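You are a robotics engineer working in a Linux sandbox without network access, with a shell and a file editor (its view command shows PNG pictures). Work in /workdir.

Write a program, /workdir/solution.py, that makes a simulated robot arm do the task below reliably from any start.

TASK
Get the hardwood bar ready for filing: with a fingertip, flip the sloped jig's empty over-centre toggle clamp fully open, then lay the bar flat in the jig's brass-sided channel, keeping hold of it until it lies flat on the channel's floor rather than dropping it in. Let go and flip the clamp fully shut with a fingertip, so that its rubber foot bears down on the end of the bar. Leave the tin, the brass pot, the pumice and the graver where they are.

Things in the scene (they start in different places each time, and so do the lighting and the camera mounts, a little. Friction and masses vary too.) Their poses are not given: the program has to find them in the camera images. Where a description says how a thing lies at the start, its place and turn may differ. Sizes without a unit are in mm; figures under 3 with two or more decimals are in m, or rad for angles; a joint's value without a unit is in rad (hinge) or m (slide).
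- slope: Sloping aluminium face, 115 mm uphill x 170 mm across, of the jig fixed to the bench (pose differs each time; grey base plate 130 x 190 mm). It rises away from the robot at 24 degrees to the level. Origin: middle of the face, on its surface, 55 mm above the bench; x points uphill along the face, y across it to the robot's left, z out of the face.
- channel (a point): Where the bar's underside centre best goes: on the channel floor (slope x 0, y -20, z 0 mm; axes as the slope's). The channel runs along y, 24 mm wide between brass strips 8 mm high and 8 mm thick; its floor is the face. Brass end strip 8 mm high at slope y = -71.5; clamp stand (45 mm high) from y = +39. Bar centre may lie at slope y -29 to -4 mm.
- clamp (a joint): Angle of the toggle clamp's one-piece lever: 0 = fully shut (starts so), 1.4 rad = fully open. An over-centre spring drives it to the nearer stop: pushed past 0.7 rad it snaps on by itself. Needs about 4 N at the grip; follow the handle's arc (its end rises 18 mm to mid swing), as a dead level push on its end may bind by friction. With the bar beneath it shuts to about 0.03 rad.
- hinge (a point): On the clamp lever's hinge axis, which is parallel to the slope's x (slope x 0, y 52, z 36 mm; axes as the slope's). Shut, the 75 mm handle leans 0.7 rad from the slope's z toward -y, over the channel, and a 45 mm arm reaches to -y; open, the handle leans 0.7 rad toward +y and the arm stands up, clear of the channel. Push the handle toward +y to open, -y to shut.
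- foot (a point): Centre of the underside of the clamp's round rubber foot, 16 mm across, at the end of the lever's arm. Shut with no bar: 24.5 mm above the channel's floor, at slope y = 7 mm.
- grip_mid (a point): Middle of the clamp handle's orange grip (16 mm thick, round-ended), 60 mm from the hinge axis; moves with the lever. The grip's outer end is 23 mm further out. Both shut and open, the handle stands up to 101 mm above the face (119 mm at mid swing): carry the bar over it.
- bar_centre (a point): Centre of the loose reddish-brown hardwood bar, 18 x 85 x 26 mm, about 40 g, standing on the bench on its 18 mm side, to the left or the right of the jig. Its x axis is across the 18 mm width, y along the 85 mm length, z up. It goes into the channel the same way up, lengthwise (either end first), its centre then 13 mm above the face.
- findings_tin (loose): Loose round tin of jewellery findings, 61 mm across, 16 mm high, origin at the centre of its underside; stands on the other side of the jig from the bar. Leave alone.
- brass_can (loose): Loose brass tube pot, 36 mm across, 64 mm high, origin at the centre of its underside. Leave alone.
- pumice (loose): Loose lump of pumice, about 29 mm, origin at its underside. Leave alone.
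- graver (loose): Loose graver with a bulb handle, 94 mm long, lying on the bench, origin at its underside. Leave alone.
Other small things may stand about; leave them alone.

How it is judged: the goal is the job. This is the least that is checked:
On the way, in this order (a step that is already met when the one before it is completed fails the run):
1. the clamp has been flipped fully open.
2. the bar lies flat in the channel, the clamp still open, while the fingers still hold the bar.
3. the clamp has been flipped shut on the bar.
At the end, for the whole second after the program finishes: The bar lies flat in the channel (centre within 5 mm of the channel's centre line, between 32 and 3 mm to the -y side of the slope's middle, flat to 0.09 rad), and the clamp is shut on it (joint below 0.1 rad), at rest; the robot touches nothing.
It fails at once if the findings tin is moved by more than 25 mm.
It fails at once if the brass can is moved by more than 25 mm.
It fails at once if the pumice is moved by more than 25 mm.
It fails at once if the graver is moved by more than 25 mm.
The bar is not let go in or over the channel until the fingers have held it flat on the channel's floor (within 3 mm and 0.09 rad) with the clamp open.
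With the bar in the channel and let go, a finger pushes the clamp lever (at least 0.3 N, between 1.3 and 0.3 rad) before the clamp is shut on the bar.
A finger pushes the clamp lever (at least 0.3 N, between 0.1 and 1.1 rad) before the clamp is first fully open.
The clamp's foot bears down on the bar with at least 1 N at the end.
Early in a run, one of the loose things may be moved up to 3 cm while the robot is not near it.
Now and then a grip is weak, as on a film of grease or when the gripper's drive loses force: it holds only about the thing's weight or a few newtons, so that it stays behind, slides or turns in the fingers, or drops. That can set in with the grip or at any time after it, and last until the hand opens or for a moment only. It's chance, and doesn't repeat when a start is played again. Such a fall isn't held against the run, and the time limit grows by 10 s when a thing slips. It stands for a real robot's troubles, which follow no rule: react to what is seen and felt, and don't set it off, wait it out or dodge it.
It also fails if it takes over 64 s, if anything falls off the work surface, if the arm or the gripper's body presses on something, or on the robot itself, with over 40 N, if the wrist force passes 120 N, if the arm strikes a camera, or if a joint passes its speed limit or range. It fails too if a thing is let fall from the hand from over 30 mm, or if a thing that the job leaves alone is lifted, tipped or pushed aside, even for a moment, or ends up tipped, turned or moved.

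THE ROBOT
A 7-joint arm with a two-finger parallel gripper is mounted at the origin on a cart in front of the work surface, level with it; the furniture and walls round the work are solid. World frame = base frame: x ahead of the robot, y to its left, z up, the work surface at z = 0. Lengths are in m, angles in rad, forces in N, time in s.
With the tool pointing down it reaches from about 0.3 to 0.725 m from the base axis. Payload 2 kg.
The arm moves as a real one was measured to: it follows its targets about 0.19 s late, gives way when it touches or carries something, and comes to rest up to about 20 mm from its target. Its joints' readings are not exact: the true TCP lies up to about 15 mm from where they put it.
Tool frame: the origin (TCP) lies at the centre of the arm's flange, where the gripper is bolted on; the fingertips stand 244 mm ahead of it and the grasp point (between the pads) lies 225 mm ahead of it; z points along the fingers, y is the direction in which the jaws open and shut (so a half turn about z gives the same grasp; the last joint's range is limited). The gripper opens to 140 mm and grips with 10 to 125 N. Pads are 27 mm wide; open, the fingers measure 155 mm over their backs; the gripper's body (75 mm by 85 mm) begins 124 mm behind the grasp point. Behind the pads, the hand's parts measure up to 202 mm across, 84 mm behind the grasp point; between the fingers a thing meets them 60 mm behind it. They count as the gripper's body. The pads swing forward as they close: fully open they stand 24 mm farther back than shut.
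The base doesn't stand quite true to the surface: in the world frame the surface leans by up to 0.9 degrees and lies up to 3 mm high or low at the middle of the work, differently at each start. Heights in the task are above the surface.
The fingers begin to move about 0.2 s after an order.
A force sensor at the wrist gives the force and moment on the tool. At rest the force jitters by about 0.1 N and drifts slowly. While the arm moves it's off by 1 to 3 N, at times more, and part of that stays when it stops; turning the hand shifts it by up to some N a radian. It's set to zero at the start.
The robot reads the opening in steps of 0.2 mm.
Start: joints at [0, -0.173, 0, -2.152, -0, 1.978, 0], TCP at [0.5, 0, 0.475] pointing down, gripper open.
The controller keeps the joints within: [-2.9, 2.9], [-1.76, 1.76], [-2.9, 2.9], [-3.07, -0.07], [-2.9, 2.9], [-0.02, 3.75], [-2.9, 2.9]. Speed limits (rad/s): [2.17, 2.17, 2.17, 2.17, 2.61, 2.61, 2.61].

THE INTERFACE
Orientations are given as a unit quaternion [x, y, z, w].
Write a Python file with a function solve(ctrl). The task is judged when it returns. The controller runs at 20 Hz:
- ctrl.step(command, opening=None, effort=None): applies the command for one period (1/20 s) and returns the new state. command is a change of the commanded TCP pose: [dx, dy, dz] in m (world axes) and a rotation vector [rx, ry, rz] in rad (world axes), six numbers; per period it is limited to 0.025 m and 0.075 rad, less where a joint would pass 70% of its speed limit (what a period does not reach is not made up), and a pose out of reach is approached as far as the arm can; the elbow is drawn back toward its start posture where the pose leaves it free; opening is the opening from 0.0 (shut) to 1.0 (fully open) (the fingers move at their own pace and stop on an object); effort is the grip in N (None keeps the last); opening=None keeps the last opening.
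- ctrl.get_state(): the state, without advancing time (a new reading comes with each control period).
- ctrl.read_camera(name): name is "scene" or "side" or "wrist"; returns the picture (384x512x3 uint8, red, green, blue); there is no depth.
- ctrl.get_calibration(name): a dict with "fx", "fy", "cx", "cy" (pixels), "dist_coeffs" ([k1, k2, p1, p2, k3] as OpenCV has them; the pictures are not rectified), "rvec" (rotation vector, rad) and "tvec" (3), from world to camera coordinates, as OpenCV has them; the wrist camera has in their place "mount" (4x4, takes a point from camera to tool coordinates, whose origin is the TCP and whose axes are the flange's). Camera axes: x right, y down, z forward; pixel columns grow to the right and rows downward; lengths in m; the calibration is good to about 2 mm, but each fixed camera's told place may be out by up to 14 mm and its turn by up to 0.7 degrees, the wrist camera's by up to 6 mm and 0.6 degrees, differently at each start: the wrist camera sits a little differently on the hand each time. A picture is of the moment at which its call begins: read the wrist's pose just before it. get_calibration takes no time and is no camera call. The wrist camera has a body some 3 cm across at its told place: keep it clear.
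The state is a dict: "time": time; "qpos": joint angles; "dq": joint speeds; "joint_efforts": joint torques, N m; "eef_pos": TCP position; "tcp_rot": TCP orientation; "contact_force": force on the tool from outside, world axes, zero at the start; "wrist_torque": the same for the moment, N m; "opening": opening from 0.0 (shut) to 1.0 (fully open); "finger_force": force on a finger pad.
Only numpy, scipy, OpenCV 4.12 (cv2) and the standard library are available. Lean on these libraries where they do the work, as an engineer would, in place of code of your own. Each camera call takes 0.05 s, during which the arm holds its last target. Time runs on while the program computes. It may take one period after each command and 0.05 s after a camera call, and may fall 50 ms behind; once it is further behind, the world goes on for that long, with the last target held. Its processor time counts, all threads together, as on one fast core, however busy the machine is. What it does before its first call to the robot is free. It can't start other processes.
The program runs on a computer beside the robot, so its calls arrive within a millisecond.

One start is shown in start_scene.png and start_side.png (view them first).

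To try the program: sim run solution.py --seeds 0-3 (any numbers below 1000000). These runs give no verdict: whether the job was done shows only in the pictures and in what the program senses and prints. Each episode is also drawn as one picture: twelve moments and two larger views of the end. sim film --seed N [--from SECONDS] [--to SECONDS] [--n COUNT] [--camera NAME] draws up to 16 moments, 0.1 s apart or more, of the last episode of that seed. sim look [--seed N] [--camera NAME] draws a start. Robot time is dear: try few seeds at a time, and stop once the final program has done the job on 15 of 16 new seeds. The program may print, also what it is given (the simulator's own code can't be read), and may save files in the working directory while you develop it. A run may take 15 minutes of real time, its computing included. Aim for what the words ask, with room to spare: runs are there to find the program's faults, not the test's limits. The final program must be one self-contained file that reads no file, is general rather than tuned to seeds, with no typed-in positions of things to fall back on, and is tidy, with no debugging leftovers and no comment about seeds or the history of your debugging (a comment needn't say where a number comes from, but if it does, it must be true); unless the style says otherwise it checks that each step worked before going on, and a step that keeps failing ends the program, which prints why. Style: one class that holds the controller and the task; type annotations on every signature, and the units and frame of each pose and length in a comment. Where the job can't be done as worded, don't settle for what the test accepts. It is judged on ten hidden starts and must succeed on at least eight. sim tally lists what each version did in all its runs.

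View /workdir/start_scene.png

View /workdir/start_side.png

```bash
cd /workdir; ls -la; sim --help; sim run --help; sim look --help; sim film --help; nproc; python3 -c "import cv2,scipy,numpy;print(cv2.__version__,scipy.__version__,numpy.__version__)"
```

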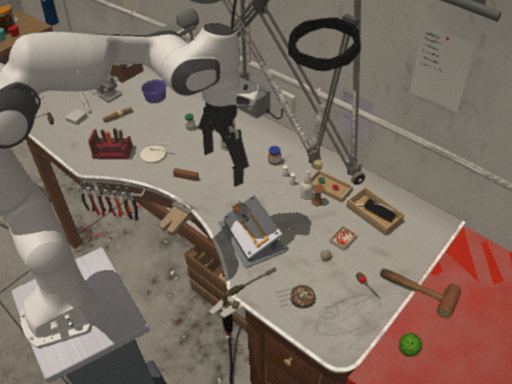

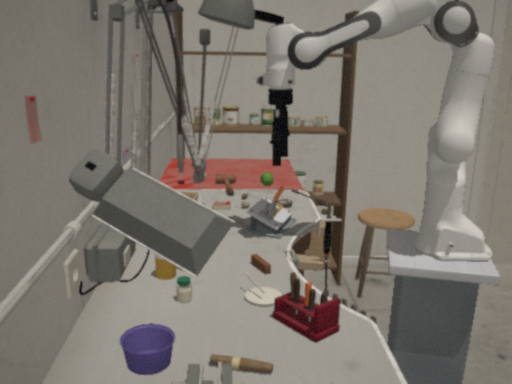

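```text
total 628
drwxr-xr-x  3 agent agent   4096 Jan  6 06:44 .
drwxr-xr-x 23 root  root    4096 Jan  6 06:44 ..
drwxr-xr-x  2 agent agent   4096 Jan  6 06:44 pics
-rw-r--r--  1 agent agent 342132 Jan  1  1970 start_scene.png
-rw-r--r--  1 agent agent 286163 Jan  1  1970 start_side.png
usage: sim [-h] {run,look,film,tally} ...

positional arguments:
  {run,look,film,tally}

options:
  -h, --help            show this help message and exit
usage: sim run [-h] [--seeds SEEDS] [--film] program

positional arguments:
  program

options:
  -h, --help     show this help message and exit
  --seeds SEEDS
  --film
usage: sim look [-h] [--seed SEED] [--camera CAMERA]

options:
  -h, --help       show this help message and exit
  --seed SEED
  --camera CAMERA
usage: sim film [-h] [--seed SEED] [--from START] [--to STOP] [--n N]
                [--camera CAMERA]

options:
  -h, --help       show this help message and exit
  --seed SEED
  --from START
  --to STOP
  --n N
  --camera CAMERA
4
4.12.0 1.16.1 2.3.5
```

```bash
cd /workdir; ls pics; for s in 0 1 2 3; do for c in scene side wrist; do sim look --seed $s --camera $c; done; done; ls pics; sim tally
```

```text
picture: /workdir/pics/look_1.png
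picture: /workdir/pics/look_2.png
picture: /workdir/pics/look_3.png
picture: /workdir/pics/look_4.png
picture: /workdir/pics/look_5.png
picture: /workdir/pics/look_6.png
picture: /workdir/pics/look_7.png
picture: /workdir/pics/look_8.png
picture: /workdir/pics/look_9.png
picture: /workdir/pics/look_10.png
picture: /workdir/pics/look_11.png
picture: /workdir/pics/look_12.png
look_1.png
look_10.png
look_11.png
look_12.png
look_2.png
look_3.png
look_4.png
look_5.png
look_6.png
look_7.png
look_8.png
look_9.png
no runs yet
```

```bash
cd /workdir; python3 -c "
import cv2,numpy as np
im=[cv2.imread(f'pics/look_{i}.png') for i in range(1,13)]
print(im[0].shape)
cv2.imwrite('m.png',np.vstack([np.hstack(im[i*3:i*3+3]) for i in range(4)]))"
```

View /workdir/m.png

```text
(384, 512, 3)
```

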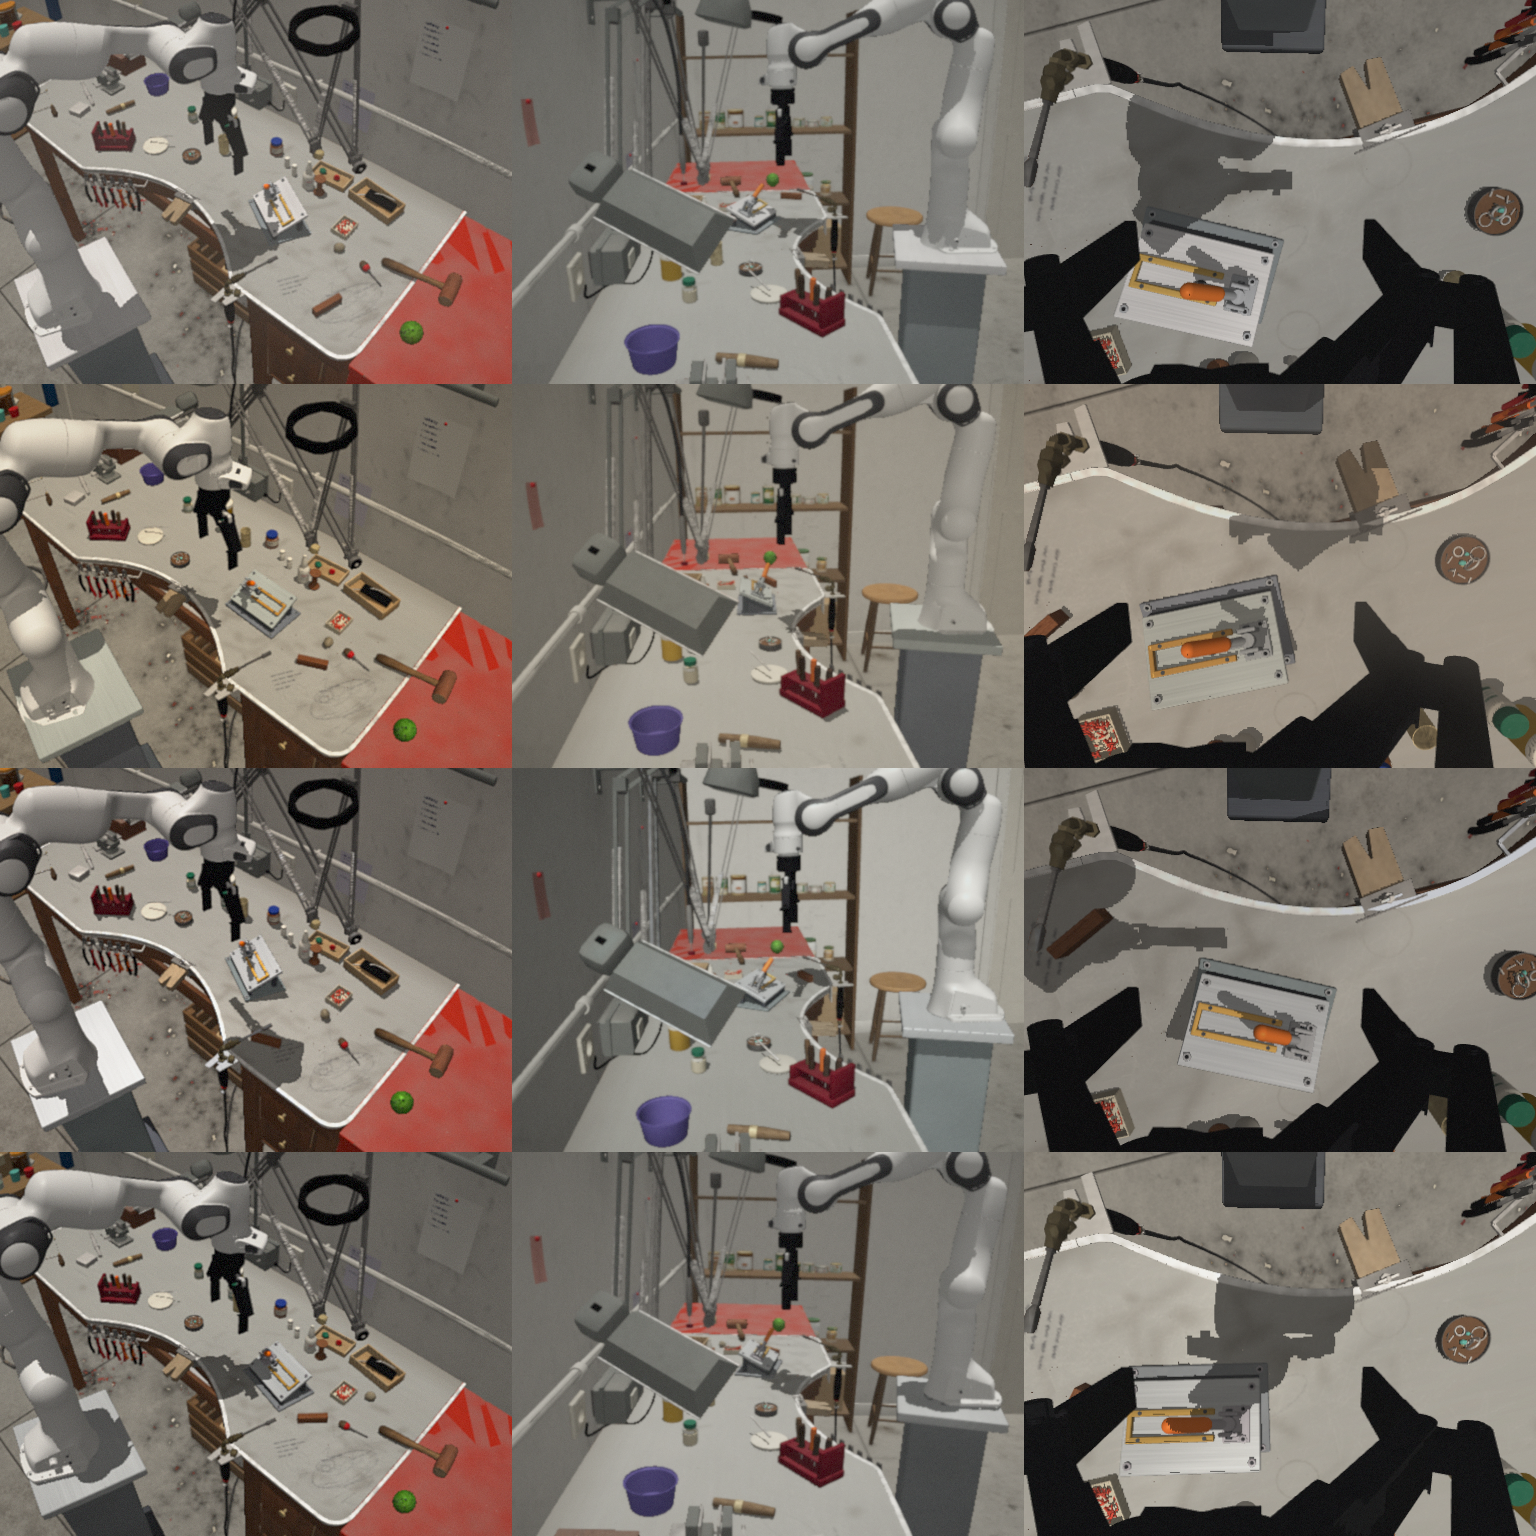

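```bash
cd /workdir; mkdir -p d; cat > probe.py <<'E'
import numpy as np, cv2, pickle, time
from scipy.spatial.transform import Rotation as R
def solve(ctrl):
    np.set_printoptions(precision=4,suppress=True)
    cal={n:ctrl.get_calibration(n) for n in ('scene','side','wrist')}
    print(cal); s=ctrl.get_state(); print(s)
    log=[];pics=[]
    def snap(names=('wrist',)):
        for n in names:
            s=ctrl.get_state(); pics.append((n,s,ctrl.read_camera(n)))
    snap(('wrist','scene','side'))
    P=[np.array(s['eef_pos']),R.from_quat(s['tcp_rot'])]
    R0=P[1]
    def go(p,r,n,op=None,w=14):
        p0,r0=P; rv=(r*r0.inv()).as_rotvec()
        f=lambda u:u*u*(3-2*u)
        for i in range(n+w):
            d=f(min(1,(i+1)/n))-f(min(1,i/n))
            s=ctrl.step(np.r_[(p-p0)*d,rv*d],op)
            log.append((p0+(p-p0)*f(min(1,(i+1)/n)),(R.from_rotvec(rv*f(min(1,(i+1)/n)))*r0).as_quat(),s))
        P[:]=[p,r]
        print(s['time'],p,np.array(s['eef_pos'])-p,(R.from_quat(s['tcp_rot'])*r.inv()).as_rotvec(),np.array(s['contact_force']),s['opening'])
    go(np.array([.55,0,.42]),R0,15);snap()
    go(np.array([.55,-.2,.40]),R0,25);snap()
    go(np.array([.55,.2,.40]),R0,35);snap()
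    go(np.array([.55,0,.42]),R0,25,0.0);snap(('wrist','scene','side'))
    go(np.array([.45,0,.42]),R.from_euler('y',-24,degrees=True)*R0,25,0.3);snap(('wrist','scene','side'))
    go(np.array([.45,0,.44]),R.from_euler('y',-24,degrees=True)*R.from_euler('z',90,degrees=True)*R0,40,0.3);snap(('wrist','scene','side'))
    go(np.array([.45,0,.44]),R.from_euler('y',-24,degrees=True)*R.from_euler('z',-90,degrees=True)*R0,70,0.13);snap(('wrist','scene','side'))
    pickle.dump((cal,log,pics),open('d/probe.pkl','wb'))
E
sim run probe.py --seeds 0
```

```text
seed 0: ran (18.85 s)
  peaks (forces smoothed over 0.04 s; joint_speed as a share of its limit): {'wrist_N': 1.42, 'joint_speed': 0.48}
  printed:
    {'scene': {'fx': 501.7010110367628, 'fy': 501.7010110367628, 'cx': 258.12570228007684, 'cy': 192.47571095672936, 'dist_coeffs': array([-0.219,  0.   ,  0.   ,  0.   ,  0.   ]), 'rvec': array([ 2.2591, -0.7091,  0.2482]), 'tvec': array([-0.4894,  0.2961,  1.3278])}, 'side': {'fx': 507.9835188799952, 'fy': 507.9835188799952, 'cx': 247.78840702077684, 'cy': 196.62753722796833, 'dist_coeffs': array([-0.0698,  0.    ,  0.    ,  0.    ,  0.    ]), 'rvec': array([ 0.2576, -2.4004,  1.783 ]), 'tvec': array([0.5634, 0.1267, 1.5414])}, 'wrist': {'fx': 334.9574525194389, 'fy': 334.9574525194389, 'cx': 259.7720842959432, 'cy': 190.0089092818287, 'dist_coeffs': array([0.0152, 0.    , 0.    , 0.    , 0.    ]), 'mount': array([[ 0.0005,  0.9762,  0.2168, -0.0709],
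           [-1.    ,  0.0005,  0.0001, -0.0238],
           [-0.    , -0.2168,  0.9762,  0.0195],
           [ 0.    ,  0.    ,  0.    ,  1.    ]])}}
    {'time': 0.0, 'qpos': array([-0.    , -0.1706,  0.    , -2.1526, -0.    ,  1.9784,  0.    ]), 'dq': array([-0.0038, -0.0018, -0.0031, -0.0004,  0.0015,  0.0052,  0.0008]), 'joint_efforts': array([ -0.2361, -26.2352,  -0.4327,  24.1972,   0.6395,   2.6325,
            -0.0268]), 'eef_pos': array([0.5002, 0.    , 0.4733]), 'tcp_rot': array([ 1.    , -0.    , -0.0018,  0.    ]), 'contact_force': array([0., 0., 0.]), 'wrist_torque': array([-0.0015, -0.001 , -0.0023]), 'finger_force': 0.0, 'opening': 0.9999428571428571}
    1.6 [0.55 0.   0.42] [-0.0047 -0.     -0.0037] [ 0.      0.0066 -0.    ] [-0.1682  0.3641 -0.2969] 0.9999428571428571
    3.6 [ 0.55 -0.2   0.4 ] [-0.0053  0.0039 -0.0025] [-0.0093  0.0099 -0.0125] [-0.503   0.2816 -0.1537] 0.9999428571428571
    6.1 [0.55 0.2  0.4 ] [-0.0051 -0.0033 -0.0028] [0.0147 0.0021 0.0145] [-0.0924  0.4485 -0.1118] 0.9999428571428571
    8.1 [0.55 0.   0.42] [ 0.0079  0.0006 -0.0058] [-0.0074 -0.0111 -0.0178] [ 0.5113  0.7164 -0.0584] 0.0
    10.2 [0.45 0.   0.42] [ 0.0052  0.0017 -0.003 ] [ 0.0158  0.0193 -0.0109] [ 0.0655 -0.3127  0.3073] 0.29965714285714284
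    13.05 [0.45 0.   0.44] [ 0.001   0.0019 -0.0086] [ 0.0159 -0.0025 -0.0137] [-2.4808 -1.9972 -1.1215] 0.29965714285714284
    17.4 [0.45 0.   0.44] [ 0.0004 -0.0019 -0.0075] [-0.0052 -0.007   0.0163] [ 1.717  -3.2581  0.9139] 0.13028571428571425
seed 0 drawn, picture: /workdir/pics/film_1_0.png
1 run
```

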